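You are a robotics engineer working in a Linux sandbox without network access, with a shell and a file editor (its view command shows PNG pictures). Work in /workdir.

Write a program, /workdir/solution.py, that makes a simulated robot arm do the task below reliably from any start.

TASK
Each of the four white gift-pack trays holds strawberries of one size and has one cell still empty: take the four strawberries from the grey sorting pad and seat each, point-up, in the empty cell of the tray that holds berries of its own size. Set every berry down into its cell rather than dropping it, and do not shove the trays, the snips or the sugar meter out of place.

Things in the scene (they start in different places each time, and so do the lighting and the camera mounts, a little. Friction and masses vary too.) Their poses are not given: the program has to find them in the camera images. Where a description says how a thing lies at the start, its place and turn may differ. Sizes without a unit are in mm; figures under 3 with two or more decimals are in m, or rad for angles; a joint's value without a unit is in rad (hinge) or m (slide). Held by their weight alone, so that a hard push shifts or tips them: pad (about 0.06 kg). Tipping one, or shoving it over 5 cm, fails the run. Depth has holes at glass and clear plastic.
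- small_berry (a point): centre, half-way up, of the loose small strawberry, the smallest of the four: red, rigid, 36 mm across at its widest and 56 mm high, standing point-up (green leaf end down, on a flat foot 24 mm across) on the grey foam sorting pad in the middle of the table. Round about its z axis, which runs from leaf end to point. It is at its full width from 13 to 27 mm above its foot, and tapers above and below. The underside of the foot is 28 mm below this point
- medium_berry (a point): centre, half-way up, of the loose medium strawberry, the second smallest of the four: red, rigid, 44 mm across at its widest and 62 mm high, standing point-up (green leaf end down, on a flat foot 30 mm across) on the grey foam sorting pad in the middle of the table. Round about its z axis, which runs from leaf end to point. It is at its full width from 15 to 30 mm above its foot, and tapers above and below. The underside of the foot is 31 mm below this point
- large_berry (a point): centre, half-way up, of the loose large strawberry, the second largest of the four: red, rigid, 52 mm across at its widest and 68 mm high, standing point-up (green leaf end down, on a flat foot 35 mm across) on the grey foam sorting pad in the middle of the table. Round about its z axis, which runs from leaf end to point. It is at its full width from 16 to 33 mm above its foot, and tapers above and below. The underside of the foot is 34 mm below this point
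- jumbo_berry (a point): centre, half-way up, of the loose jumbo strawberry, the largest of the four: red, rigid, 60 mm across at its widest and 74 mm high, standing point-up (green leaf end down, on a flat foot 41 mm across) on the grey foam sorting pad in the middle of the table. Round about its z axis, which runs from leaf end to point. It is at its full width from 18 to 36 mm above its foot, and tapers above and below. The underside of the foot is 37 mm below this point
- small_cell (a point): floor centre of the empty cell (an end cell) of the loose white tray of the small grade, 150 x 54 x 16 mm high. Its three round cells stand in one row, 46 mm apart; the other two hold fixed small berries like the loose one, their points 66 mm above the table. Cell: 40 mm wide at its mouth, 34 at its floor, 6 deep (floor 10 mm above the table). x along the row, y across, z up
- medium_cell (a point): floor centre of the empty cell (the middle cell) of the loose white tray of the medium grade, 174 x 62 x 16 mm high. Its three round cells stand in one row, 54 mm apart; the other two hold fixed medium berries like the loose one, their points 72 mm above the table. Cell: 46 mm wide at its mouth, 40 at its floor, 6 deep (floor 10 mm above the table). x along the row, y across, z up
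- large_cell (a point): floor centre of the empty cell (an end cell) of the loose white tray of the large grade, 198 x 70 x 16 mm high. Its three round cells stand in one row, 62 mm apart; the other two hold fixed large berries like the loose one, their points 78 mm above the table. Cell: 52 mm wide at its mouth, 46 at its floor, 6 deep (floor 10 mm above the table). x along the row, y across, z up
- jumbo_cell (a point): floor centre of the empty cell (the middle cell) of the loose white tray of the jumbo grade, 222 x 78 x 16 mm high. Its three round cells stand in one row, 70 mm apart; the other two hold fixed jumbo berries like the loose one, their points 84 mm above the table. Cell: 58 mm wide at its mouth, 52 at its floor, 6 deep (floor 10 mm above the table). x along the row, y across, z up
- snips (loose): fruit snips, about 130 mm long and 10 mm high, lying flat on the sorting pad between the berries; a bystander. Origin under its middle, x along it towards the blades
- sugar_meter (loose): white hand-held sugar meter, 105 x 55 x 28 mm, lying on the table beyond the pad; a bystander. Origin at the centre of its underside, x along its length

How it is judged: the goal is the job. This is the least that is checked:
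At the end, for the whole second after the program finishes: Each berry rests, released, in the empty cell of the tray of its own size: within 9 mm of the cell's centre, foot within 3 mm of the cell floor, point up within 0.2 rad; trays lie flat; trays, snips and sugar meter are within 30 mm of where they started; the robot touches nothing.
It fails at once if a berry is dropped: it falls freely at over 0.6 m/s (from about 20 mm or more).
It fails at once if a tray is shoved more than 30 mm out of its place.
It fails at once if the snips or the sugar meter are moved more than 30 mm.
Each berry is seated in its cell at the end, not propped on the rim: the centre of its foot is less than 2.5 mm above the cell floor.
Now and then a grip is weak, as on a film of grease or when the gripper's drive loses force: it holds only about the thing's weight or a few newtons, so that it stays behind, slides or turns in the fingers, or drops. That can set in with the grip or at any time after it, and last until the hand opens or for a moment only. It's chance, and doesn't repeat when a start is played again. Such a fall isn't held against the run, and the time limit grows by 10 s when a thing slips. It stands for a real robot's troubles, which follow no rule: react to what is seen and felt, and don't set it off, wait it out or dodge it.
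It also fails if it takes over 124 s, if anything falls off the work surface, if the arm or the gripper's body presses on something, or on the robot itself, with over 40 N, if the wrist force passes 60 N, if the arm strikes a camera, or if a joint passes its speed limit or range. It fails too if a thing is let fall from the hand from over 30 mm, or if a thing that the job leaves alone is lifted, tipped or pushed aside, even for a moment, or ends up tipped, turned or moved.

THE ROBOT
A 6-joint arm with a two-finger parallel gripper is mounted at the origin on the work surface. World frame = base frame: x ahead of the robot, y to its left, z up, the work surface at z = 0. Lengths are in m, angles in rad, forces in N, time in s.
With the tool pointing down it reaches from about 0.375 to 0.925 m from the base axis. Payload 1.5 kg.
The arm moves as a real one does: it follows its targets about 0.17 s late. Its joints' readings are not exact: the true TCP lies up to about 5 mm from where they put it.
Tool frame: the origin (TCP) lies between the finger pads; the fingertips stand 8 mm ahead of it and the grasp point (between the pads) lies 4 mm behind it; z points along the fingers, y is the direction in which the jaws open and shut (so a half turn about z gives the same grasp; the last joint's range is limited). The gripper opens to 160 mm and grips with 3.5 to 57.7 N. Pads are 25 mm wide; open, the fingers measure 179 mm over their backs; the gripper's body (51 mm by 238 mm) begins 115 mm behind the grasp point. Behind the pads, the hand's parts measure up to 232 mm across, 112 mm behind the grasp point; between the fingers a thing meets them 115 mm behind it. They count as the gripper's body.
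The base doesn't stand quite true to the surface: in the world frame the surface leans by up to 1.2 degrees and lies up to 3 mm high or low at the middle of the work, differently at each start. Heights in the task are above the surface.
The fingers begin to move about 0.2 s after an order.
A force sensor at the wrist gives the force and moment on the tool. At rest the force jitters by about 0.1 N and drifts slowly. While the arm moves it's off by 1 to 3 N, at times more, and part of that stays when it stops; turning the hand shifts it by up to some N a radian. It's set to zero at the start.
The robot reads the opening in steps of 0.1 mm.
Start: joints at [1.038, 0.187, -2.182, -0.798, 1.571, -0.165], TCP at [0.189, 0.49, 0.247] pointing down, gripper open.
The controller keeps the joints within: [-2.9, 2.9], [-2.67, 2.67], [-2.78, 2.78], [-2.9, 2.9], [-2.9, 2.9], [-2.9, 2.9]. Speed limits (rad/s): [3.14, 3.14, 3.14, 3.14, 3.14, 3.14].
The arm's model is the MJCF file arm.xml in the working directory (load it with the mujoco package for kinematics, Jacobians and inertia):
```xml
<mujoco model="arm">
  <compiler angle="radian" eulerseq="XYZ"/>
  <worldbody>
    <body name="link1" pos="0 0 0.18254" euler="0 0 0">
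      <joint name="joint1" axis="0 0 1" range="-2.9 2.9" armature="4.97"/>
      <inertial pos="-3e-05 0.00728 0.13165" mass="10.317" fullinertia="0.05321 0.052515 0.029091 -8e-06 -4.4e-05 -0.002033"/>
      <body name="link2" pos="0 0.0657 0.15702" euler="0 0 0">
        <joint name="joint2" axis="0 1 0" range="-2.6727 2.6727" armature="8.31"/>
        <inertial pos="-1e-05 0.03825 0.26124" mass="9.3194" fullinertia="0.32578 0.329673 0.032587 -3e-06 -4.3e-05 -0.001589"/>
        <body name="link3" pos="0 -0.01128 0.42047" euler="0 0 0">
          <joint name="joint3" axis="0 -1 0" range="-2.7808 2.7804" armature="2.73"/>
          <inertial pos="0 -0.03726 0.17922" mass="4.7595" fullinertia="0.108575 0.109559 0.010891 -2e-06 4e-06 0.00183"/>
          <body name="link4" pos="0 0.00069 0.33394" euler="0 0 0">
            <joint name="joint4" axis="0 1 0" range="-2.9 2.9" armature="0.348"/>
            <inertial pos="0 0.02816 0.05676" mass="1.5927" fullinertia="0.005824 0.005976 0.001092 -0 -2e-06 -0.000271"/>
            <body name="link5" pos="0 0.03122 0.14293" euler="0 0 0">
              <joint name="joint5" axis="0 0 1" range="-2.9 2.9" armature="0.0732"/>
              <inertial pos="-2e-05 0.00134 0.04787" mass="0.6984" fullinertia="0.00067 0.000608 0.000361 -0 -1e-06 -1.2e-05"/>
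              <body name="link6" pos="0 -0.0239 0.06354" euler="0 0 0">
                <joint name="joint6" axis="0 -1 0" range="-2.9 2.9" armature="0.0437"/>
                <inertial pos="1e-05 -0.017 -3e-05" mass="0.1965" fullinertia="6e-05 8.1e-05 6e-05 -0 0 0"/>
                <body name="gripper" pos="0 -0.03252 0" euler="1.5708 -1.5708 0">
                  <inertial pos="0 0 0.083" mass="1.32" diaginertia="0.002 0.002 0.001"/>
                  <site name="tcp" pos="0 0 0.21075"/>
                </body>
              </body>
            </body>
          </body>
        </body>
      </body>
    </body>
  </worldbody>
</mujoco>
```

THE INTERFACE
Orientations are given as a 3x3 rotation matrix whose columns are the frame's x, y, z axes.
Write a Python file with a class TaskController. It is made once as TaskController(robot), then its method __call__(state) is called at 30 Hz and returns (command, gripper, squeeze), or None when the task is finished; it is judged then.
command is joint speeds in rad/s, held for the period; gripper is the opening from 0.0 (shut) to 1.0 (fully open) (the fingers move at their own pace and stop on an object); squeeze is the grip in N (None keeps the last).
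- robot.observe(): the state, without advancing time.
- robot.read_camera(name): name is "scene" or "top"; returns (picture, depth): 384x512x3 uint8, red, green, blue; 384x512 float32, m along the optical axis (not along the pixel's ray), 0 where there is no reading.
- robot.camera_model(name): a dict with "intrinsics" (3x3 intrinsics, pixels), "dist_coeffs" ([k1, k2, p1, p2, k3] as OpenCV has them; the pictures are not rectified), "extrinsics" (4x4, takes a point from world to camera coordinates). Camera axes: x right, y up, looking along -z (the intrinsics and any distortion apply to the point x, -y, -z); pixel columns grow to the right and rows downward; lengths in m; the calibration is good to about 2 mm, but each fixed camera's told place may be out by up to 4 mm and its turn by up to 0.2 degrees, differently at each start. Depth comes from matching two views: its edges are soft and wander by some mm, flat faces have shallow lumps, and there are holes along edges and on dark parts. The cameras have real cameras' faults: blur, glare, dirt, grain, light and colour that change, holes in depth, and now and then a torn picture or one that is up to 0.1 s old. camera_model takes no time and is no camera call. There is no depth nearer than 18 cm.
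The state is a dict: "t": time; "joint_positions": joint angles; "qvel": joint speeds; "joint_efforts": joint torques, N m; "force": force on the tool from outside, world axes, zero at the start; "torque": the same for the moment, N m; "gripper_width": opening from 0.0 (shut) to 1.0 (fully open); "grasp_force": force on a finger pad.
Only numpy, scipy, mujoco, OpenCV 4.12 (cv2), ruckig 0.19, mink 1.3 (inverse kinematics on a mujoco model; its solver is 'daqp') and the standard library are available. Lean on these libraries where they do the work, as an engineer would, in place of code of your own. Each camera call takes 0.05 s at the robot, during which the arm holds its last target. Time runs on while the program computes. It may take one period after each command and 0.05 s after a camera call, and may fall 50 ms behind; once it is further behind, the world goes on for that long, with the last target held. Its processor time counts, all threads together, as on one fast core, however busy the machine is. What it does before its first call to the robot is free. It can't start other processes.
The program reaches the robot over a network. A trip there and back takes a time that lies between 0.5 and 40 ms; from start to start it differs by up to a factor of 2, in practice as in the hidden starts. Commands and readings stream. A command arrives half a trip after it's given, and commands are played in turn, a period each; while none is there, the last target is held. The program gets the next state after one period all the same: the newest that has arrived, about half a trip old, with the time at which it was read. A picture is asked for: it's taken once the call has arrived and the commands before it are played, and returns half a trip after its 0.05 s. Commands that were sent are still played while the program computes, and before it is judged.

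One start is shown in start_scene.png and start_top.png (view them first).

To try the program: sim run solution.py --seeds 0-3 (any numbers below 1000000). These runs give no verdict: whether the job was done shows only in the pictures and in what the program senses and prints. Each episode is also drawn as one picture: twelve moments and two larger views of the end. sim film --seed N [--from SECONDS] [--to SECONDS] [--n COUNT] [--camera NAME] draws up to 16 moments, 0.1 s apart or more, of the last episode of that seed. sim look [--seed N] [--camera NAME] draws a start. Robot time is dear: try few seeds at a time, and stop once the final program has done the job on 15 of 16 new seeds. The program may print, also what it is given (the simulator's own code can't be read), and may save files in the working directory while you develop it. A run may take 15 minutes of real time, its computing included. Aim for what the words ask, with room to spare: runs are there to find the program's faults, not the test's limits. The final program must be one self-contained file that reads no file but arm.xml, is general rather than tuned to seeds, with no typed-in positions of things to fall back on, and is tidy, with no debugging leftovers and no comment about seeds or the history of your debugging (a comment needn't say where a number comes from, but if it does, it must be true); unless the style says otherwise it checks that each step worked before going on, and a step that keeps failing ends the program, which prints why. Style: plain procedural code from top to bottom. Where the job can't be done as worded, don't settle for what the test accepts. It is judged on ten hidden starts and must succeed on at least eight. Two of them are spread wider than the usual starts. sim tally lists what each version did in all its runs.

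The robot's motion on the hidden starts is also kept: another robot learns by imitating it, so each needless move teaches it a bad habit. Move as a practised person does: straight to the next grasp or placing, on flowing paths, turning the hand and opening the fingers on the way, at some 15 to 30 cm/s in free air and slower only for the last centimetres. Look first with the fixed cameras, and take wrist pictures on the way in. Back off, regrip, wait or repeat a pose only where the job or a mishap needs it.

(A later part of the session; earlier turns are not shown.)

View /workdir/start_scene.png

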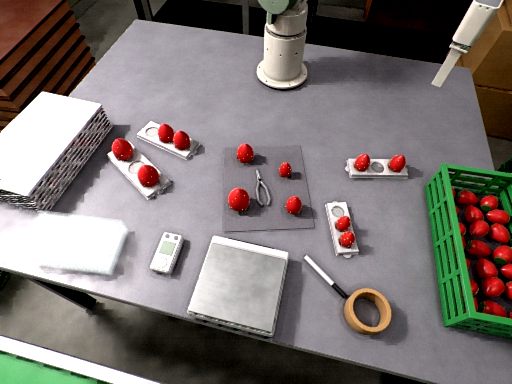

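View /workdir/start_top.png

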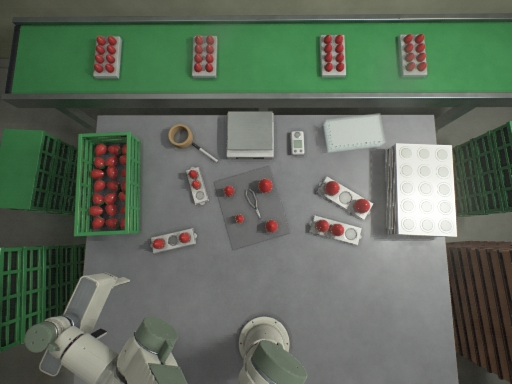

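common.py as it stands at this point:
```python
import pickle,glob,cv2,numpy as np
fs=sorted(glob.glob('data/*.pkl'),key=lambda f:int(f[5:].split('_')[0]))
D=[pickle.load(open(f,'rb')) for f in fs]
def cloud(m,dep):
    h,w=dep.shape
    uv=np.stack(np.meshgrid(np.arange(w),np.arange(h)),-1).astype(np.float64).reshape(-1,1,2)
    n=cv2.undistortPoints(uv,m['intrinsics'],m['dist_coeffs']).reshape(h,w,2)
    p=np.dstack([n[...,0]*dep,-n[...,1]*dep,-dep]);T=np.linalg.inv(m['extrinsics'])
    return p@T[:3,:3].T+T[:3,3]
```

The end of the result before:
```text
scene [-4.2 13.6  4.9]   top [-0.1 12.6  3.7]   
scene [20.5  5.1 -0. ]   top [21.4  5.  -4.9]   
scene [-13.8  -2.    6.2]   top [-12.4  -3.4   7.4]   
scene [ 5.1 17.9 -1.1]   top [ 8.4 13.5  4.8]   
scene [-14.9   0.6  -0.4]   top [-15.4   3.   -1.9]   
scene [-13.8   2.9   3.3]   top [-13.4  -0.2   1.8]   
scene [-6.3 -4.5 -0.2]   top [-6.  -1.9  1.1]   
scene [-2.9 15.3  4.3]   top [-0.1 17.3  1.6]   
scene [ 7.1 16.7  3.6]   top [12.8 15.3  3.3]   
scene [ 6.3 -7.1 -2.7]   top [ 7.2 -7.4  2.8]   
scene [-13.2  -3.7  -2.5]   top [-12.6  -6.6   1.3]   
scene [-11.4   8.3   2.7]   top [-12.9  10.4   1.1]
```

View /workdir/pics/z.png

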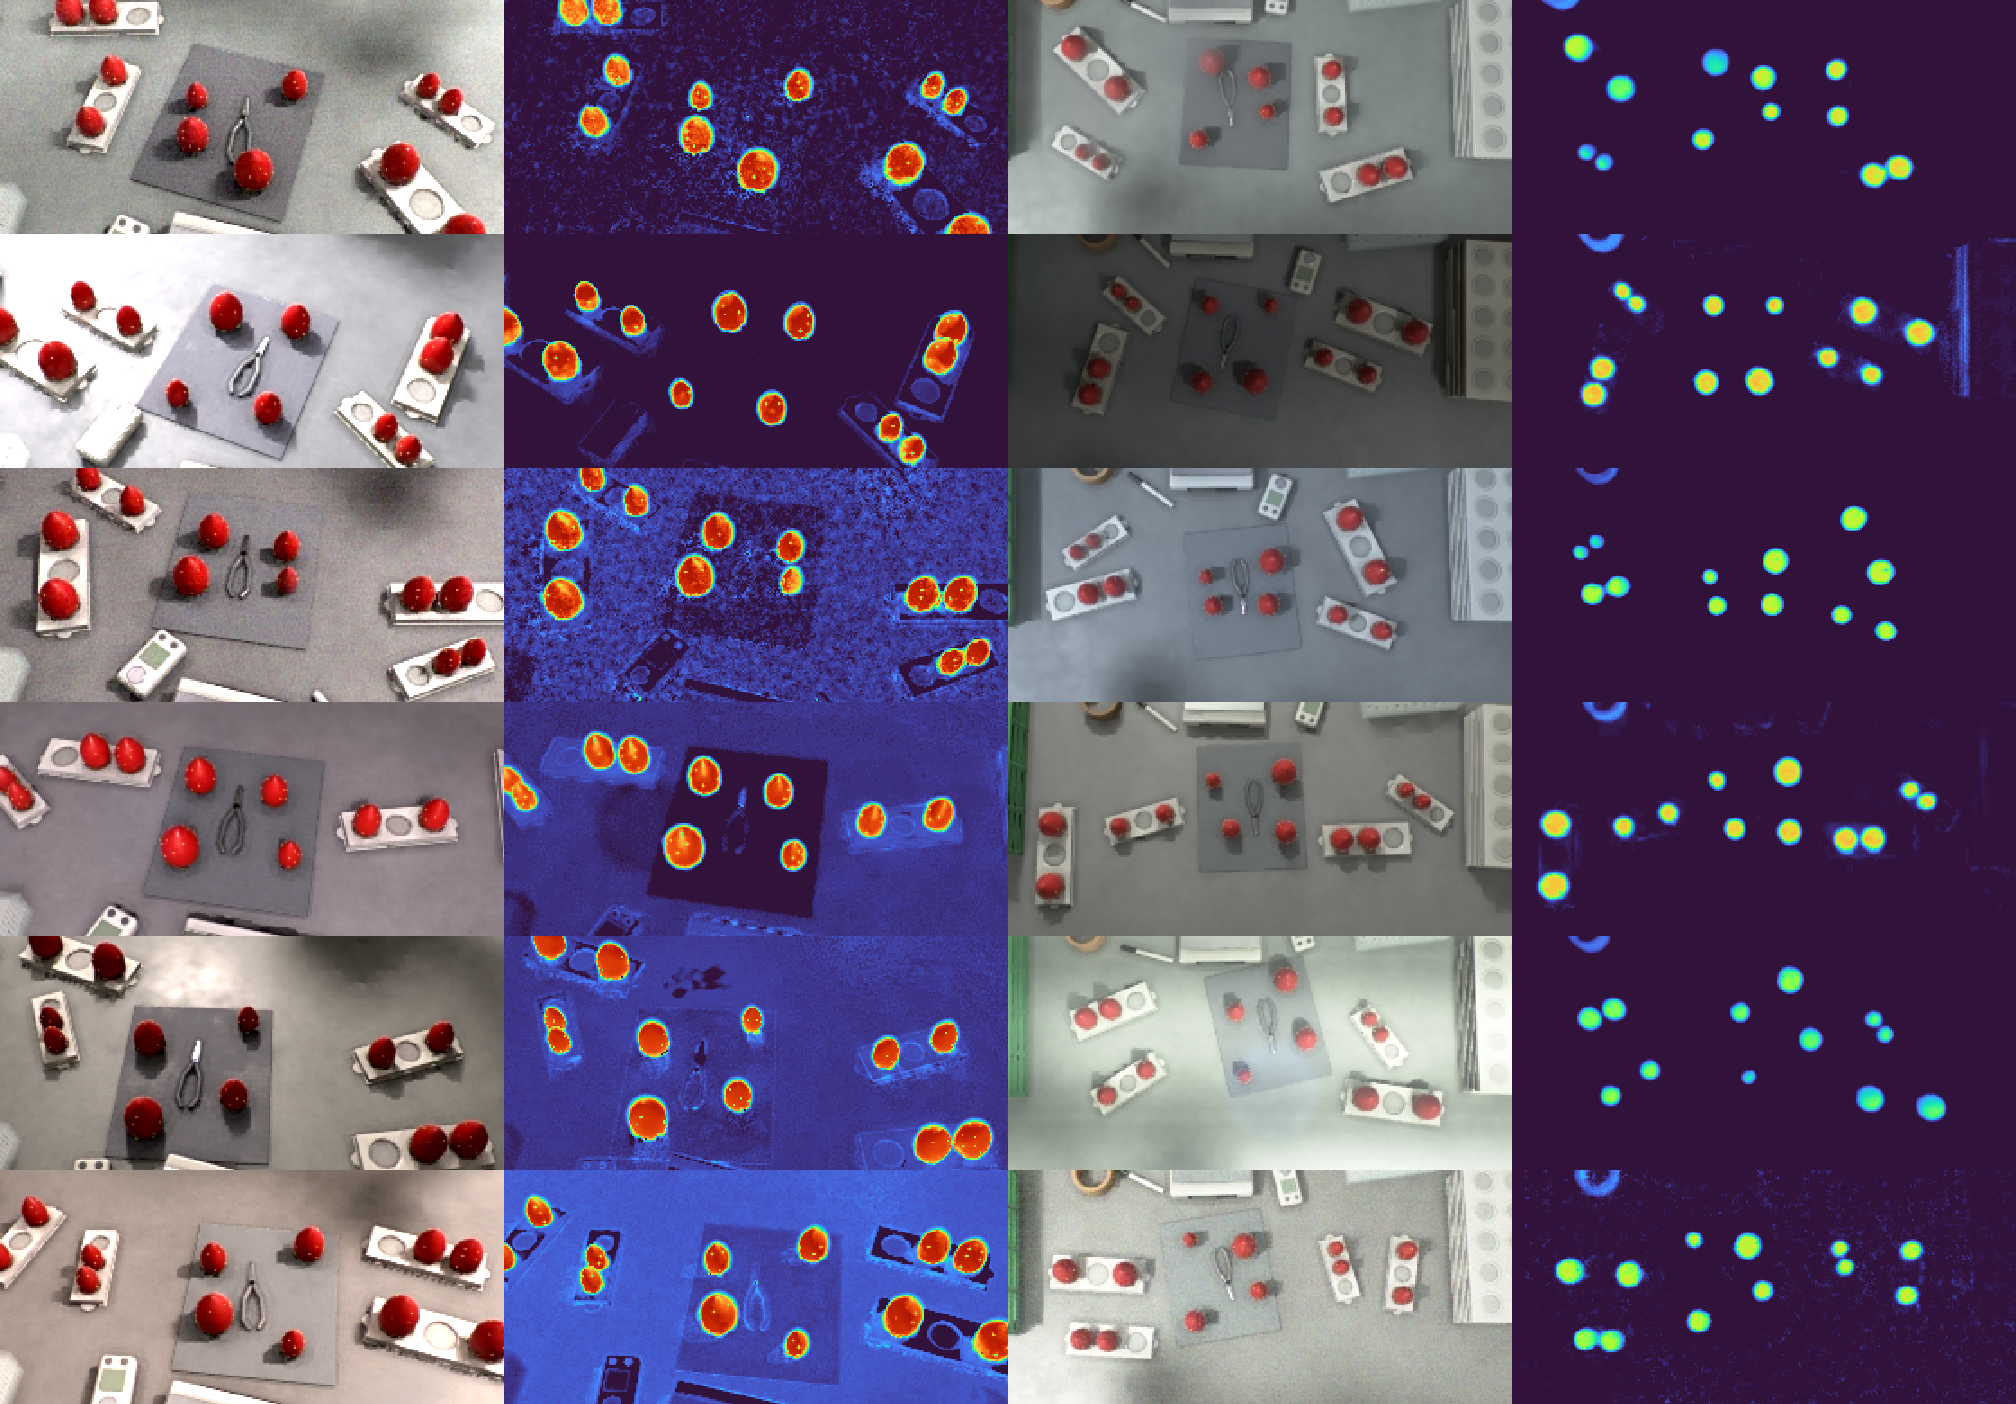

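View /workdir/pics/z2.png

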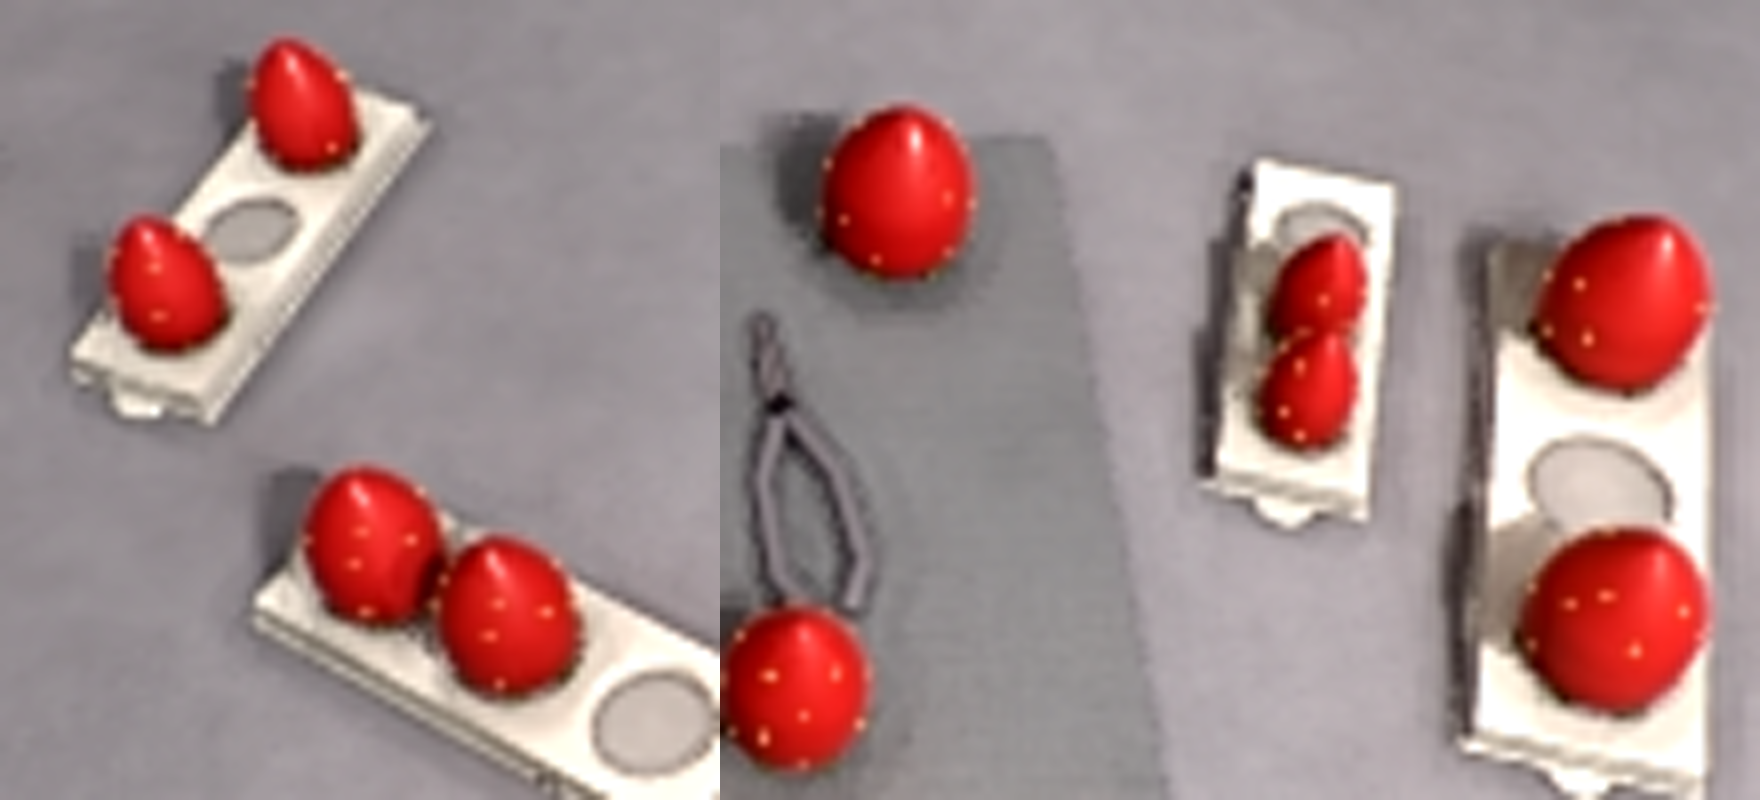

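```bash
cd /workdir; cat > per.py <<'E'
import itertools
from types import SimpleNamespace as Record

import cv2
import numpy as np
from scipy import ndimage
from scipy.spatial.transform import Rotation

UP = np.array([0.0, 0.0, 1.0])
CAMERAS = ("scene", "top")
GRADES = [
    Record(name="small", width=0.036, height=0.056, band=0.013, pitch=0.046, end_cell=True, tray=(0.150, 0.054)),
    Record(name="medium", width=0.044, height=0.062, band=0.015, pitch=0.054, end_cell=False, tray=(0.174, 0.062)),
    Record(name="large", width=0.052, height=0.068, band=0.016, pitch=0.062, end_cell=True, tray=(0.198, 0.070)),
    Record(name="jumbo", width=0.060, height=0.074, band=0.018, pitch=0.070, end_cell=False, tray=(0.222, 0.078)),
]
CELL_FLOOR = 0.010
TRAY_TOP = 0.016
PROFILE = np.array([(0.675, 0.0), (0.88, 0.10), (1.0, 0.235), (1.0, 0.485),
                    (0.86, 0.65), (0.62, 0.80), (0.32, 0.93), (0.06, 1.0)])


def unit(v):
    return v / np.maximum(np.linalg.norm(v, axis=-1, keepdims=True), 1e-12)


def open_camera(model):
    grid = np.dstack(np.meshgrid(np.arange(512.0), np.arange(384.0)))
    flat = cv2.undistortPoints(grid.reshape(-1, 1, 2), model["intrinsics"], model["dist_coeffs"]).reshape(384, 512, 2)
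    rays = np.dstack([flat[..., 0], -flat[..., 1], -np.ones((384, 512))]).astype(np.float32)
    return Record(rays=rays, pose=np.linalg.inv(model["extrinsics"]), gain=np.ones(3, np.float32))


def cloud(camera, depth):
    return cv2.transform(camera.rays * depth[..., None], camera.pose[:3].astype(np.float32))


def merge_frames(frames):
    pictures = [f[0] for f in frames]
    if len(frames) == 3:
        a, b, c = pictures
        picture = np.maximum(np.minimum(a, b), np.minimum(np.maximum(a, b), c))
    else:
        picture = pictures[-1]
    depths = np.array([f[1] for f in frames])
    return picture, (depths.sum(0) / np.maximum((depths > 0).sum(0), 1)).astype(np.float32)


def level_camera(camera, picture, depth):
    points = cloud(camera, depth)[::3, ::3].reshape(-1, 3).astype(float)
    near = (depth[::3, ::3].ravel() > 0) & (np.hypot(points[:, 0], points[:, 1]) < 0.95) & (points[:, 0] > 0.2) & (abs(points[:, 2]) < 0.03)
    points, colours = points[near], picture[::3, ::3].reshape(-1, 3)[near]
    design = np.c_[points[:, :2], np.ones(len(points))]
    on = np.ones(len(points), bool)
    for band in (0.012, 0.008, 0.005, 0.004, 0.004, 0.004):
        plane = np.linalg.lstsq(design[on], points[on, 2], rcond=None)[0]
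        on = abs(design @ plane - points[:, 2]) < band
    grey = np.median(colours[on], axis=0) + 1.0
    camera.gain = (grey.mean() / grey).astype(np.float32)
    table = np.eye(4)
    table[:3, :3] = Rotation.from_rotvec(np.cross(UP, unit(np.array([-plane[0], -plane[1], 1.0])))).as_matrix()
    table[2, 3] = plane[2]
    camera.pose = np.linalg.inv(table) @ camera.pose
    return table

POW=0.5
def make_view(camera, picture, depth):
    red, green, blue = cv2.split(cv2.GaussianBlur(picture * camera.gain, (3, 3), 0.5))
    excess = red + np.minimum(green, blue) - 2 * np.maximum(green, blue)
    core = cv2.blur(excess, (3, 3)) > 0.15 * (cv2.blur(red, (3, 3)) + 30)
    strength = excess / (red + 10)**POW
    local = cv2.dilate(cv2.blur(strength, (3, 3)), np.ones((7, 7), np.uint8))
    level = strength / np.maximum(local, 1e-3) - 0.5
    mask = (level > 0) & (cv2.dilate(core.astype(np.uint8), np.ones((3, 3), np.uint8)) > 0)
    filled = np.zeros(mask.shape, np.uint8)
    cv2.drawContours(filled, cv2.findContours(mask.astype(np.uint8), cv2.RETR_EXTERNAL, cv2.CHAIN_APPROX_SIMPLE)[0], -1, 1, -1)
    mask = cv2.morphologyEx(filled, cv2.MORPH_OPEN, np.ones((2, 2), np.uint8), anchor=(0,0)) > 0 if 0 else filled>0
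    edges = []
    for dv, du in ((0, 1), (1, 0)):
        v, u = np.nonzero(mask[:384 - dv, :512 - du] != mask[dv:, du:])
        a, b = level[v, u], level[v + dv, u + du]
        crossing = a * b < 0
        v, u, share = v[crossing], u[crossing], (a / (a - b + 1e-9))[crossing, None]
        edges.append((1 - share) * camera.rays[v, u] + share * camera.rays[v + dv, u + du])
    points = cloud(camera, depth)
    inner = (cv2.erode(mask.astype(np.uint8), cv2.getStructuringElement(cv2.MORPH_CROSS, (3, 3))) > 0) & (depth > 0)
    return Record(eye=camera.pose[:3, 3].copy(), edges=unit(np.vstack(edges) @ camera.pose[:3, :3].T),
                  skin=points[inner].astype(float), points=points, valid=depth > 0, mask=mask)


def outline(grade):
    return (PROFILE - (0.0, 0.5)) * (grade.width / 2, grade.height)


def ray_gaps(berry, eye, rays):
    """How far each ray passes outside the berry; with the normal and the point of the berry nearest to it."""
    offset = eye - berry.centre
    first = unit(offset - rays * (rays @ offset)[:, None])
    turns = np.linspace(-0.8, 0.8, 13)[:, None, None]
    normals = np.cos(turns) * first + np.sin(turns) * np.cross(rays, first)
    along = normals @ berry.axis
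    shape = outline(berry.grade)
    support = np.sqrt(np.maximum(1 - along**2, 0))[..., None] * shape[:, 0] + along[..., None] * shape[:, 1]
    gaps = normals @ offset - support.max(-1)
    best, each = gaps.argmax(0), np.arange(len(rays))
    normal, ring = normals[best, each], shape[support[best, each].argmax(-1)]
    touch = ring[:, :1] * unit(normal - along[best, each, None] * berry.axis) + ring[:, 1:] * berry.axis
    return gaps[best, each], normal, touch


def point_gaps(berry, points):
    offset = points - berry.centre
    along = offset @ berry.axis
    radial = offset - along[:, None] * berry.axis
    shape = outline(berry.grade)
    faces = np.vstack([unit(np.diff(shape, axis=0)[:, ::-1] * (1, -1)), (0, 1), (0, -1)])
    gaps = np.c_[np.linalg.norm(radial, axis=1), along] @ faces.T - (faces * np.vstack([shape, shape[:1]])).sum(1)
    face = faces[gaps.argmax(1)]
    return gaps.max(1), face[:, :1] * unit(radial) + face[:, 1:] * berry.axis, offset


def evidence(berry, views, others):
    found = []
    reach = berry.grade.height / 2 + 0.015
    for view in views:
        rays = view.edges[np.linalg.norm(np.cross(view.edges, berry.centre - view.eye), axis=1) < reach]
        skin = view.skin[np.linalg.norm(view.skin - berry.centre, axis=1) < reach]
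        for other in others:
            if np.linalg.norm(other.centre - berry.centre) < 0.13:
                rays = rays[ray_gaps(other, view.eye, rays)[0] > np.clip(abs(ray_gaps(berry, view.eye, rays)[0]), 0.003, 0.012)]
                skin = skin[point_gaps(other, skin)[0] > point_gaps(berry, skin)[0]]
        found.append((view.eye, rays, skin))
    return found


def fit_berry(berry, views, others, spread, steps=6):
    """spread: 6 prior sigmas"""
    berry = Record(**vars(berry))
    found = evidence(berry, views, others)
    prior, moved = np.diag(1 / np.square(spread)), np.zeros(6)
    for step in range(steps):
        info, pull, cost, count = prior.copy(), -prior @ moved, 0.0, 0
        soft = max(0.006 - 0.0015 * step, 0.002)
        for eye, rays, skin in found:
            for (gaps, normals, touch), sigma, scale in ((ray_gaps(berry, eye, rays), 0.003, soft), (point_gaps(berry, skin), 0.02, 2.5*soft)):
                rows = np.hstack([normals, np.cross(touch, normals)])
                weights = 1 / (1 + (gaps / scale) ** 2) / sigma**2
                info += rows.T @ (rows * weights[:, None])
                pull += rows.T @ (weights * gaps)
                cost += (np.log1p((gaps / scale) ** 2)).sum()/sigma
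                count += len(gaps)/sigma
        change = np.linalg.solve(info, pull)
        moved += change
        berry.centre = berry.centre + change[:3]
        berry.axis = Rotation.from_rotvec(change[3:]).apply(berry.axis)
    berry.misfit = cost / max(count, 1)
    berry.info=info
    return berry


CELL=0.004
def height_map(views):
    """Mean height"""
    shape=(300,500)
    maps=[]
    for view in views:
        p=view.points[view.valid]
        i=np.floor(p[:,0]/CELL).astype(int); j=np.floor(p[:,1]/CELL).astype(int)+250
        k=(i>=0)&(i<300)&(j>=0)&(j<500)&(p[:,2]>-0.02)
        m=np.full(shape,-1,np.float32); np.maximum.at(m,(i[k],j[k]),p[k,2]); maps.append(m)
    return maps
E
cat > t1.py <<'E'
from common import D
from per import *
import per,time
rows=[]
for d in D[:6]:
    cams=[open_camera(d[n+'_m']) for n in CAMERAS]; fr=[merge_frames(d[n][:3]) for n in CAMERAS]
    t=time.time()
    for c,f in zip(cams,fr): level_camera(c,*f)
    t1=time.time();V=[make_view(c,*f) for c,f in zip(cams,fr)];t2=time.time()
    M=height_map(V);print(t1-t,t2-t1,time.time()-t2)
    r=[]
    for m,v in zip(M,V):
        c=cv2.applyColorMap(np.clip(m/.25*255+10,0,255).astype(np.uint8),cv2.COLORMAP_TURBO);c[m<-.5]=0
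        s=v.skin; i=(s[:,0]/CELL).astype(int);j=(s[:,1]/CELL+250).astype(int);k=(i>0)&(i<300)&(j>0)&(j<500);c[i[k],j[k]]=255
        r.append(c)
    rows.append(np.hstack(r))
cv2.imwrite('pics/z.png',np.hstack([np.vstack(rows[:3]),np.vstack(rows[3:])]))
E
python t1.py
```

View /workdir/pics/z.png

```text
0.010103225708007812 0.023424386978149414 0.016967058181762695
0.0076944828033447266 0.015198469161987305 0.015853166580200195
0.008918523788452148 0.01638507843017578 0.014563798904418945
0.009471893310546875 0.017057418823242188 0.015785694122314453
0.008318424224853516 0.017830848693847656 0.01743149757385254
0.008527517318725586 0.018323183059692383 0.01818704605102539
```

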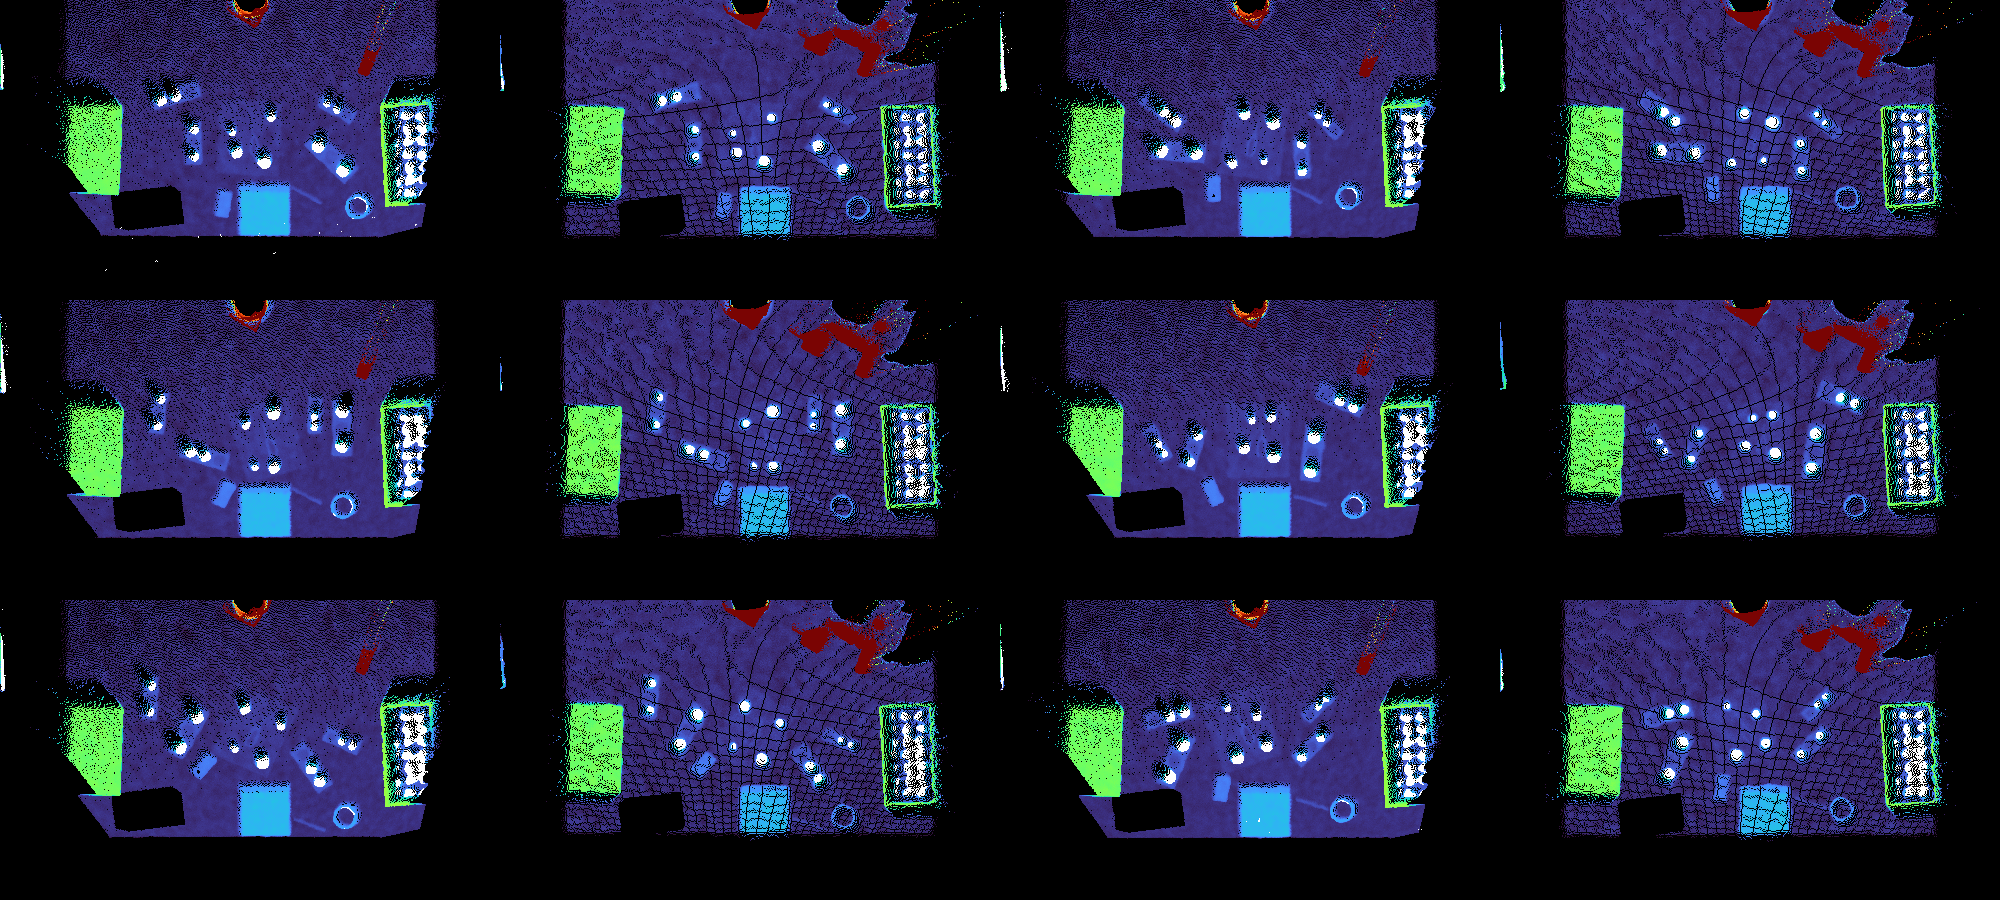

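```bash
cd /workdir; cat >> per.py <<'E'


def cells_of(points):
    i = np.clip((points[..., 0] / CELL).astype(int), 0, 299)
    j = np.clip((points[..., 1] / CELL + 250).astype(int), 0, 499)
    return i, j

def keep_out(heights):
    tall = cv2.morphologyEx(((heights > 0.097) & (heights < 0.18)).astype(np.uint8), cv2.MORPH_CLOSE, np.ones((7, 7), np.uint8))
    zone = np.zeros_like(tall)
    for c in cv2.findContours(tall, cv2.RETR_EXTERNAL, cv2.CHAIN_APPROX_SIMPLE)[0]:
        if len(c)>4 and cv2.arcLength(c,True) > 60 :
            cv2.fillConvexPoly(zone, cv2.convexHull(c), 1)
    return zone > 0

def peaks(views, zone):
    skin = np.vstack([v.skin for v in views])
    skin = skin[(skin[:, 2] > 0.025) & (skin[:, 2] < 0.095) & (np.hypot(skin[:, 0], skin[:, 1]) < 0.95) & (skin[:,0]>0) & ~zone[cells_of(skin)]]
    skin = skin[np.argsort(-skin[:, 2])]
    found = []
    free=np.ones(len(skin),bool)
    while free.any():
        top = skin[free][0]
        d=np.linalg.norm(skin[:, :2] - top[:2], axis=1)
        cap = skin[(d < 0.02) & (skin[:, 2] > top[2] - 0.02)]
        spot=cap[:,:2].mean(0)
        d2=np.linalg.norm(skin[:, :2] - spot, axis=1)
        if top[2]>0.042 and (free&(d2<0.025)).sum()>15 and skin[d<0.012,2].max()<=top[2]:
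            found.append(np.r_[spot, top[2]])
        free &= (d2 > 0.028)&(d>0.01)
    return found
E
cat > t2.py <<'E'
from common import D
from per import *
import per,time,pickle
out=[]
for k,d in enumerate(D):
    cams=[open_camera(d[n+'_m']) for n in CAMERAS]; fr=[merge_frames(d[n][:3]) for n in CAMERAS]
    for c,f in zip(cams,fr): level_camera(c,*f)
    V=[make_view(c,*f) for c,f in zip(cams,fr)]
    M=height_map(V);z=keep_out(np.maximum(*M))
    P=peaks(V,z);t=time.time()
    B=[Record(grade=GRADES[1],centre=np.r_[p[:2],.038],axis=UP) for p in P]
    print(k,len(P))
    S=[.02,.02,.004,1e-4,1e-4,1e-4]
    for i,b in enumerate(B):
        o=B[:i]+B[i+1:]
        F=[[fit_berry(Record(grade=g,centre=np.r_[b.centre[:2],.008+g.height/2],axis=UP),[v],o,S) for v in V] for g in GRADES]
        c=np.array([[f.misfit for f in ff] for ff in F]);g=c.sum(1).argmin();B[i]=F[g][0]
        if k<3:print('  ',(P[i]*1000).round(),g,c.T.round(2).tolist(),((F[g][0].centre-F[g][1].centre)*1000).round(1),round(1000*(B[i].centre[2]-GRADES[g].height/2),1))
    print(sorted(GRADES.index(b.grade) for b in B),time.time()-t)
    out.append(B)
pickle.dump(out,open('B.pkl','wb'))
E
python t2.py
```

```text
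0 13
   [587. 274.  84.] 2 [[1.91, 1.23, 0.37, 0.74], [2.37, 1.43, 0.15, 1.04]] [-6.6 -2.4  2.6] 14.6
   [683. 373.  84.] 2 [[2.05, 1.29, 0.31, 0.56], [2.39, 1.45, 0.2, 0.94]] [-5.6 -3.3  2.3] 15.3
   [649.  55.  77.] 2 [[2.22, 1.56, 0.64, 0.27], [2.4, 1.4, 0.11, 1.06]] [-2.6 -1.6  1.9] 10.6
   [ 403. -352.   76.] 1 [[1.52, 0.42, 0.61, 1.24], [1.62, 0.5, 0.96, 1.65]] [-7.1 -1.7  3.4] 14.7
   [ 390. -294.   76.] 1 [[1.56, 0.5, 0.47, 1.41], [1.45, 0.24, 0.85, 1.61]] [-6.8 -1.3  2.5] 14.6
   [ 521. -220.   72.] 0 [[0.51, 0.49, 1.44, 2.04], [0.1, 1.1, 1.9, 2.34]] [-6.6 -1.3  3.5] 14.1
   [ 627. -218.   70.] 0 [[0.44, 0.55, 1.45, 1.89], [0.19, 1.0, 1.81, 2.31]] [-6.2 -1.3  2.3] 13.9
   [613. -52.  70.] 2 [[1.44, 0.66, 0.32, 1.32], [1.83, 0.5, 0.69, 1.69]] [-8.6 -2.9  1.1] 4.2
   [472.  86.  63.] 0 [[0.64, 0.35, 1.43, 2.05], [0.32, 0.85, 1.67, 2.13]] [-3.6 -3.   1.3] 9.7
   [420. 307.  61.] 0 [[0.76, 1.53, 1.43, 1.56], [0.74, 1.67, 1.27, 1.27]] [-11.7  -3.8  -1.4] 7.0
   [443. 346.  60.] 0 [[0.53, 1.51, 2.1, 1.56], [1.21, 1.73, 1.96, 2.16]] [-10.1  -0.4   0.2] 7.5
   [533. -68.  56.] 0 [[0.36, 1.58, 2.31, 2.32], [0.94, 1.85, 2.22, 2.41]] [-9.  -2.4 -1.9] 4.2
   [797. 448.  43.] 2 [[2.11, 1.72, 1.56, 2.49], [0.0, 0.0, 0.0, 0.0]] [ 18.6 -10.7   0.9] 8.9
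[0, 0, 0, 0, 0, 0, 1, 1, 2, 2, 2, 2, 2] 0.46889758110046387
1 12
   [586. 364.  82.] 2 [[2.1, 1.4, 0.38, 0.53], [2.39, 1.41, 0.16, 1.01]] [ 1.1 -0.3 -0.3] 13.0
   [437. 369.  81.] 2 [[2.11, 1.41, 0.46, 0.45], [2.39, 1.4, 0.15, 1.04]] [ 2.5 -1.2  1.6] 13.8
   [ 604. -243.   77.] 1 [[1.55, 0.63, 0.39, 1.22], [1.58, 0.34, 1.18, 1.72]] [1.6 5.5 3.4] 14.6
   [450.  94.  76.] 2 [[2.14, 1.48, 0.51, 0.4], [2.51, 1.58, 0.27, 0.83]] [ 3.7  2.5 -1.1] 8.3
   [ 627. -179.   75.] 1 [[1.25, 0.43, 0.4, 1.25], [1.46, 0.16, 1.01, 1.83]] [1.3 6.5 2.1] 13.3
   [ 501. -372.   72.] 0 [[0.53, 0.46, 1.47, 1.9], [0.15, 1.1, 1.92, 2.37]] [1.7 6.3 1.1] 12.7
   [672.  98.  70.] 1 [[1.58, 0.57, 0.36, 1.38], [1.56, 0.21, 0.98, 1.85]] [1.6 2.5 0.6] 9.6
   [ 391. -359.   69.] 0 [[0.55, 0.44, 1.33, 1.86], [0.15, 1.04, 1.92, 2.41]] [2.9 5.9 3.5] 13.4
   [509. 255.  64.] 0 [[0.34, 0.67, 0.78, 0.83], [1.24, 1.92, 1.55, 1.55]] [-5.6  2.6  2.7] 10.6
   [465. 256.  62.] 0 [[0.38, 0.97, 1.44, 1.6], [1.35, 1.82, 2.0, 2.12]] [-2.9  2.9 -1.1] 6.8
   [499. -15.  62.] 0 [[0.65, 0.39, 1.4, 1.93], [0.17, 1.03, 1.84, 2.27]] [ 1.9  1.8 -1. ] 7.5
   [669.  20.  56.] 0 [[0.54, 1.52, 1.95, 2.25], [0.92, 1.88, 2.32, 2.57]] [-2.4  4.  -3. ] 3.6
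[0, 0, 0, 0, 0, 0, 1, 1, 1, 2, 2, 2] 0.4652092456817627
2 13
   [ 467. -210.   83.] 2 [[2.06, 1.34, 0.38, 0.55], [2.56, 1.51, 0.18, 0.99]] [6.5 1.5 1. ] 13.8
   [ 585. -280.   81.] 2 [[2.04, 1.32, 0.29, 0.6], [2.35, 1.38, 0.07, 1.03]] [7.3 3.2 3.7] 14.7
   [727. 278.  77.] 1 [[1.44, 0.49, 0.38, 1.27], [1.43, 0.16, 0.91, 1.74]] [4.  3.3 4.1] 14.8
   [677. 244.  76.] 1 [[1.51, 0.5, 0.47, 1.28], [1.72, 0.48, 0.99, 1.65]] [3.9 3.  3.7] 15.1
   [650.  49.  75.] 2 [[2.15, 1.49, 0.59, 0.33], [2.53, 1.62, 0.3, 0.86]] [6.7 3.  1.7] 9.5
   [435. -19.  68.] 2 [[1.59, 0.67, 0.28, 1.29], [1.8, 0.49, 0.67, 1.69]] [ 1.4  0.8 -0.9] 2.9
   [ 339. -392.   67.] 0 [[0.36, 0.69, 1.43, 1.83], [0.2, 0.91, 1.68, 2.12]] [6.2 0.9 2.4] 13.9
   [ 445. -397.   67.] 0 [[0.29, 0.77, 1.48, 1.87], [0.14, 1.1, 1.81, 2.26]] [5.6 1.1 2.7] 12.9
   [502. 123.  63.] 0 [[0.57, 0.41, 1.33, 1.86], [0.38, 0.87, 1.82, 2.3]] [5.6 2.8 1.1] 9.5
   [567. 365.  62.] 0 [[0.41, 1.39, 1.42, 1.33], [0.67, 1.05, 1.29, 1.46]] [-4.   1.7 -1.4] 6.8
   [587. 406.  61.] 0 [[0.53, 1.47, 1.65, 1.92], [0.93, 1.68, 1.89, 2.08]] [-3.   3.8  1.6] 8.1
   [590. -63.  57.] 0 [[0.41, 1.53, 2.07, 2.38], [0.95, 1.73, 2.12, 2.31]] [ 3.  -0.2 -2.8] 4.0
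   [841. 403.  42.] 1 [[1.84, 1.67, 2.1, 2.71], [0.0, 0.0, 0.0, 0.0]] [ 11.8 -12.6   0.7] 8.7
[0, 0, 0, 0, 0, 0, 1, 1, 1, 2, 2, 2, 2] 0.4699366092681885
3 12
[0, 0, 0, 0, 0, 0, 1, 1, 1, 2, 2, 2] 0.5065712928771973
4 12
[0, 0, 0, 0, 0, 0, 1, 1, 1, 2, 2, 2] 0.4606502056121826
5 12
[0, 0, 0, 0, 0, 0, 1, 1, 1, 2, 2, 2] 0.5350503921508789
6 12
[0, 0, 0, 0, 0, 0, 1, 1, 1, 2, 2, 2] 0.29971933364868164
7 12
[0, 0, 0, 0, 0, 1, 1, 1, 2, 2, 2, 3] 0.31328773498535156
8 12
[0, 0, 0, 0, 0, 0, 1, 1, 1, 2, 2, 2] 0.4633803367614746
9 12
[0, 0, 0, 0, 0, 0, 1, 1, 1, 2, 2, 2] 0.4127171039581299
10 12
[0, 0, 0, 0, 0, 0, 1, 1, 1, 2, 2, 2] 0.3930652141571045
11 12
[0, 0, 0, 0, 0, 0, 1, 1, 1, 2, 2, 2] 0.28464627265930176
```

```bash
cd /workdir; python - <<'E'
s=open('per.py').read()
s=s.replace("cv2.split(cv2.GaussianBlur(picture * camera.gain, (3, 3), 0.5))","cv2.split(cv2.GaussianBlur(picture * camera.gain, (3, 3), 0.5))")
s=s.replace("    strength = excess / (red + 10)**POW\n","""    r,g,b=[x**GAM/128**(GAM-1) for x in (red,green,blue)]
    strength = (r+np.minimum(g,b)-2*np.maximum(g,b) if MODE==0 else r-g) / (r + 10)**POW
""").replace("POW=0.5","POW=0.5;GAM=1;MODE=0;LEV=0.5").replace("1e-3) - 0.5","1e-3) - LEV")
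s=s.replace("""        for eye, rays, skin in found:
            for (gaps, normals, touch), sigma, scale in ((ray_gaps(berry, eye, rays), 0.003, soft), (point_gaps(berry, skin), 0.02, 2.5*soft)):
                rows = np.hstack([normals, np.cross(touch, normals)])
""","""        for k,(eye, rays, skin) in enumerate(found):
            for kind,((gaps, normals, touch), sigma, scale) in enumerate(((ray_gaps(berry, eye, rays), 0.003, soft), (point_gaps(berry, skin), 0.02, 2.5*soft))):
                rows = np.hstack([normals, np.cross(touch, normals),np.zeros((len(gaps),len(views)))])
                if kind==0:
                    rows[:,6+k]=1; gaps=gaps-moved[6+k]
""").replace("np.diag(1 / np.square(spread)), np.zeros(6)","np.diag(1 / np.square(list(spread)+[0.003]*len(views))), np.zeros(6+len(views))").replace("change[3:]","change[3:6]").replace("berry.info=info","berry.info=info;berry.grow=moved[6:]")
open('per.py','w').write(s)
E
cat > t3.py <<'E'
from common import D
from per import *
import per,time,pickle
BB=pickle.load(open('B.pkl','rb'))
def run(verbose=False):
  errs=[[],[]];cross=[];grow=[];res=[];sres=[]
  for k,d in enumerate(D):
    cams=[open_camera(d[n+'_m']) for n in CAMERAS]; fr=[merge_frames(d[n][:3]) for n in CAMERAS]
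    for c,f in zip(cams,fr): level_camera(c,*f)
    V=[make_view(c,*f) for c,f in zip(cams,fr)]
    B=BB[k][:12]
    if not hasattr(B[0],'done'):
        sz=[]
        for i,b in enumerate(B):
            f=fit_berry(b,V[:1],B[:i]+B[i+1:],[.02,.02,.004,1e-4,1e-4,1e-4]);sz.append(b.grade.width+2*f.grow[0]);b.done=1
        for r,i in enumerate(np.argsort(sz)): B[i].grade=GRADES[r//3]
        print((np.sort(sz)*1000).round(1))
        for g in GRADES:
            T=[b for b in B if b.grade is g];want=g.pitch*(1 if g.end_cell else 2)
            j=np.argmin([abs(np.linalg.norm((T[i-1].centre-T[i-2].centre)[:2])-want) for i in range(3)])
            for i in range(3): T[i].loose=i==j;T[i].centre[2]=g.height/2+(.004 if i==j else .01)
    F=[]
    for v in V:
        G=B
        for it in range(2): G=[fit_berry(b,[v],G[:i]+G[i+1:],[.02,.02,.003 if b.loose and v is V[0] else 1e-5,1e-4,1e-4,1e-4],4) for i,b in enumerate(G)]
        F.append(G)
    for n in(0,1):
        for g in GRADES:
            a,b=[b for b in F[n] if b.grade is g and not b.loose];errs[n].append(np.linalg.norm(a.centre-b.centre)-g.pitch*(1 if g.end_cell else 2))
    for i,b in enumerate(F[0]):
        e,r,s=evidence(b,V[:1],F[0][:i]+F[0][i+1:])[0];gp,nn,t=ray_gaps(b,e,r);res+=list(zip(nn[:,2],gp))
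        gp,nn,t=point_gaps(b,s);sres+=list(zip(t[:,2]/b.grade.height+.5,gp))
    k=np.array([not b.loose for b in B])
    a,b=[np.array([x.centre[0]+1j*x.centre[1] for x in f]) for f in F];a-=a[k].mean();b-=b[k].mean();r=np.vdot(b[k],a[k]);dd=a-b*r/abs(r);cross+=list(abs(dd[k]))
    grow.append([np.mean([b.grow[0] for b in f]) for f in F])
    if verbose: print('scale',round(abs(r)/np.vdot(b[k],b[k]).real,4),'rot',round(np.angle(r),4),'pad',[round(1000*(b.centre[2]-b.grade.height/2),1) for b in F[0] if b.loose],(abs(dd)*1000).round(1))
  print('pair rms',(np.sqrt(np.mean(np.square(errs),1))*1000).round(2),'cross',round(1000*np.sqrt(np.mean(np.square(cross))),2),round(1000*max(cross),2),'grow',(np.mean(grow,0)*1000).round(2),(np.std(grow,0)*1000).round(2))
  if verbose:
    for R,bins in ((res,np.arange(-.7,.9,.1)),(sres,np.arange(0,1.1,.1))):
      R=np.array(R);print([(round(float(b),1),round(1000*float(np.median(R[(R[:,0]>b)&(R[:,0]<b+.1),1])),1)) for b in bins])
if __name__=='__main__':
  run(True)
  for per.MODE,per.GAM,per.POW,per.LEV in [(1,1,.5,.5),(1,1,0,.5),(1,1,1,.5),(1,2.2,.5,.5),(1,2.2,0,.5),(1,1,.5,.4),(0,1,.5,.35)]:
    print(per.MODE,per.GAM,per.POW,per.LEV,end=' ');run()
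E
python t3.py 2>&1 | grep -v -i warn
```

```text
  return _methods._mean(a, axis=axis, dtype=dtype,
  ret = ret.dtype.type(ret / rcount)
[31.2 32.3 33.4 39.3 39.6 40.5 47.1 47.6 49.8 54.4 54.7 57. ]
scale 1.0008 rot -0.0011 pad [np.float64(3.4), np.float64(3.9), np.float64(3.4), np.float64(3.1)] [1.  0.6 2.6 1.1 0.8 0.6 0.9 0.7 0.9 0.8 1.6 0.2]
[31.8 31.8 32.3 39.8 39.9 40.5 47.9 48.2 48.4 55.2 55.8 56. ]
scale 0.9926 rot 0.0013 pad [np.float64(1.8), np.float64(2.4), np.float64(0.6), np.float64(2.9)] [2.6 2.7 2.2 0.4 2.3 2.8 1.9 2.5 1.8 2.8 2.4 1.2]
[32.3 32.8 33.2 38.  38.1 40.1 47.8 48.1 49.8 54.6 55.1 56.7]
scale 1.0035 rot 0.0064 pad [np.float64(2.5), np.float64(2.6), np.float64(3.1), np.float64(3.1)] [0.7 1.3 1.8 0.9 0.5 0.9 1.5 1.7 0.4 0.9 1.9 0.5]
[31.7 32.  33.  39.4 39.6 40.9 47.3 47.3 48.  55.2 55.8 56.3]
scale 1.0004 rot -0.0007 pad [np.float64(2.1), np.float64(2.6), np.float64(1.5), np.float64(2.0)] [0.2 0.6 1.1 0.5 0.9 1.3 0.2 0.9 1.7 1.1 0.8 1.9]
[30.4 31.2 33.1 38.1 39.1 40.4 45.  45.7 48.1 53.2 54.2 55.6]
scale 0.9955 rot -0.0014 pad [np.float64(3.2), np.float64(1.3), np.float64(2.3), np.float64(2.9)] [1.7 1.2 1.5 0.7 2.1 0.4 0.7 1.  0.9 1.2 3.4 0.5]
[32.3 32.5 33.7 39.  40.3 40.7 46.5 47.2 48.6 55.3 55.6 55.6]
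scale 0.9992 rot 0.0008 pad [np.float64(2.3), np.float64(2.2), np.float64(2.3), np.float64(1.9)] [0.3 0.3 1.4 0.8 0.8 0.9 1.1 1.1 0.1 1.  0.8 1.1]
[31.2 31.4 32.2 37.5 37.6 39.9 46.1 46.7 46.9 52.8 54.  54.6]
scale 0.9964 rot 0.0012 pad [np.float64(3.1), np.float64(3.1), np.float64(1.5), np.float64(1.9)] [0.9 1.4 1.4 1.1 0.2 0.  1.7 0.8 1.  0.6 1.8 0.8]
[32.2 32.6 38.7 39.1 40.2 44.4 46.5 46.7 48.3 54.4 55.  56.2]
scale 0.996 rot 0.0041 pad [np.float64(1.7), np.float64(3.0), np.float64(12.6), np.float64(1.2)] [1.5 1.7 2.2 2.1 1.6 1.3 1.3 3.9 4.2 5.5 1.9 3.2]
[32.1 32.2 33.6 39.8 40.  40.7 47.8 48.4 48.8 55.5 55.7 55.9]
scale 1.0004 rot -0.0048 pad [np.float64(1.9), np.float64(2.2), np.float64(1.5), np.float64(2.4)] [0.3 0.1 0.7 0.7 0.3 0.4 0.8 0.4 1.3 0.6 1.4 0.9]
[30.8 32.4 33.  39.9 39.9 41.2 48.3 48.7 49.3 54.7 54.9 56.5]
scale 1.0053 rot -0.0011 pad [np.float64(2.1), np.float64(1.7), np.float64(2.6), np.float64(2.9)] [1.9 1.7 0.7 2.  1.8 1.5 0.8 2.1 2.5 1.3 1.8 2.9]
[32.3 32.4 32.4 39.2 39.4 40.2 47.  47.4 47.7 54.2 55.3 55.7]
scale 1.0042 rot 0.0012 pad [np.float64(2.5), np.float64(2.5), np.float64(2.1), np.float64(3.1)] [1.1 2.3 2.5 1.2 0.6 1.9 0.8 1.6 1.2 2.1 0.9 0.4]
[32.5 33.2 33.7 36.8 38.4 41.  46.7 47.1 48.2 53.6 54.6 56.4]
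scale 0.9977 rot 0.0011 pad [np.float64(2.1), np.float64(2.8), np.float64(3.3), np.float64(2.5)] [0.5 0.8 1.4 0.6 1.2 1.5 0.6 0.8 1.  0.7 0.5 1.3]
pair rms [45.57 45.87] cross 1.54 4.2 grow [-1.95 -3.28] [0.24 0.2 ]
[(-0.7, -1.7), (-0.6, -1.7), (-0.5, -1.5), (-0.4, -1.5), (-0.3, -2.0), (-0.2, -2.3), (-0.1, -2.4), (-0.0, -2.3), (0.1, -2.3), (0.2, -2.1), (0.3, -2.1), (0.4, -1.9), (0.5, -1.7), (0.6, -1.6), (0.7, -1.8), (0.8, nan)]
[(0.0, -4.2), (0.1, -3.0), (0.2, -1.9), (0.3, -0.9), (0.4, -1.2), (0.5, -1.0), (0.6, -1.1), (0.7, -0.9), (0.8, -0.8), (0.9, -0.4), (1.0, 1.3)]
1 1 0.5 0.5 pair rms [45.56 45.83] cross 1.48 4.1 grow [-1.55 -2.86] [0.22 0.23]
1 1 0 0.5 pair rms [45.58 45.88] cross 1.54 3.18 grow [-2.03 -3.7 ] [0.27 0.25]
1 1 1 0.5 pair rms [45.53 45.82] cross 1.48 4.33 grow [-1.26 -2.24] [0.33 0.24]
1 2.2 0.5 0.5 pair rms [45.7  45.86] cross 1.69 3.13 grow [-0.71 -2.42] [0.5  0.44]
1 2.2 0 0.5 pair rms [45.69 46.18] cross 2.5 5.24 grow [-2.32 -4.97] [1.22 0.5 ]
1 1 0.5 0.4 pair rms [45.56 45.79] cross 1.48 4.18 grow [-0.65 -1.35] [0.23 0.26]
0 1 0.5 0.35 pair rms [45.6 45.8] cross 1.49 4.2 grow [-0.66 -1.16] [0.25 0.31]
```

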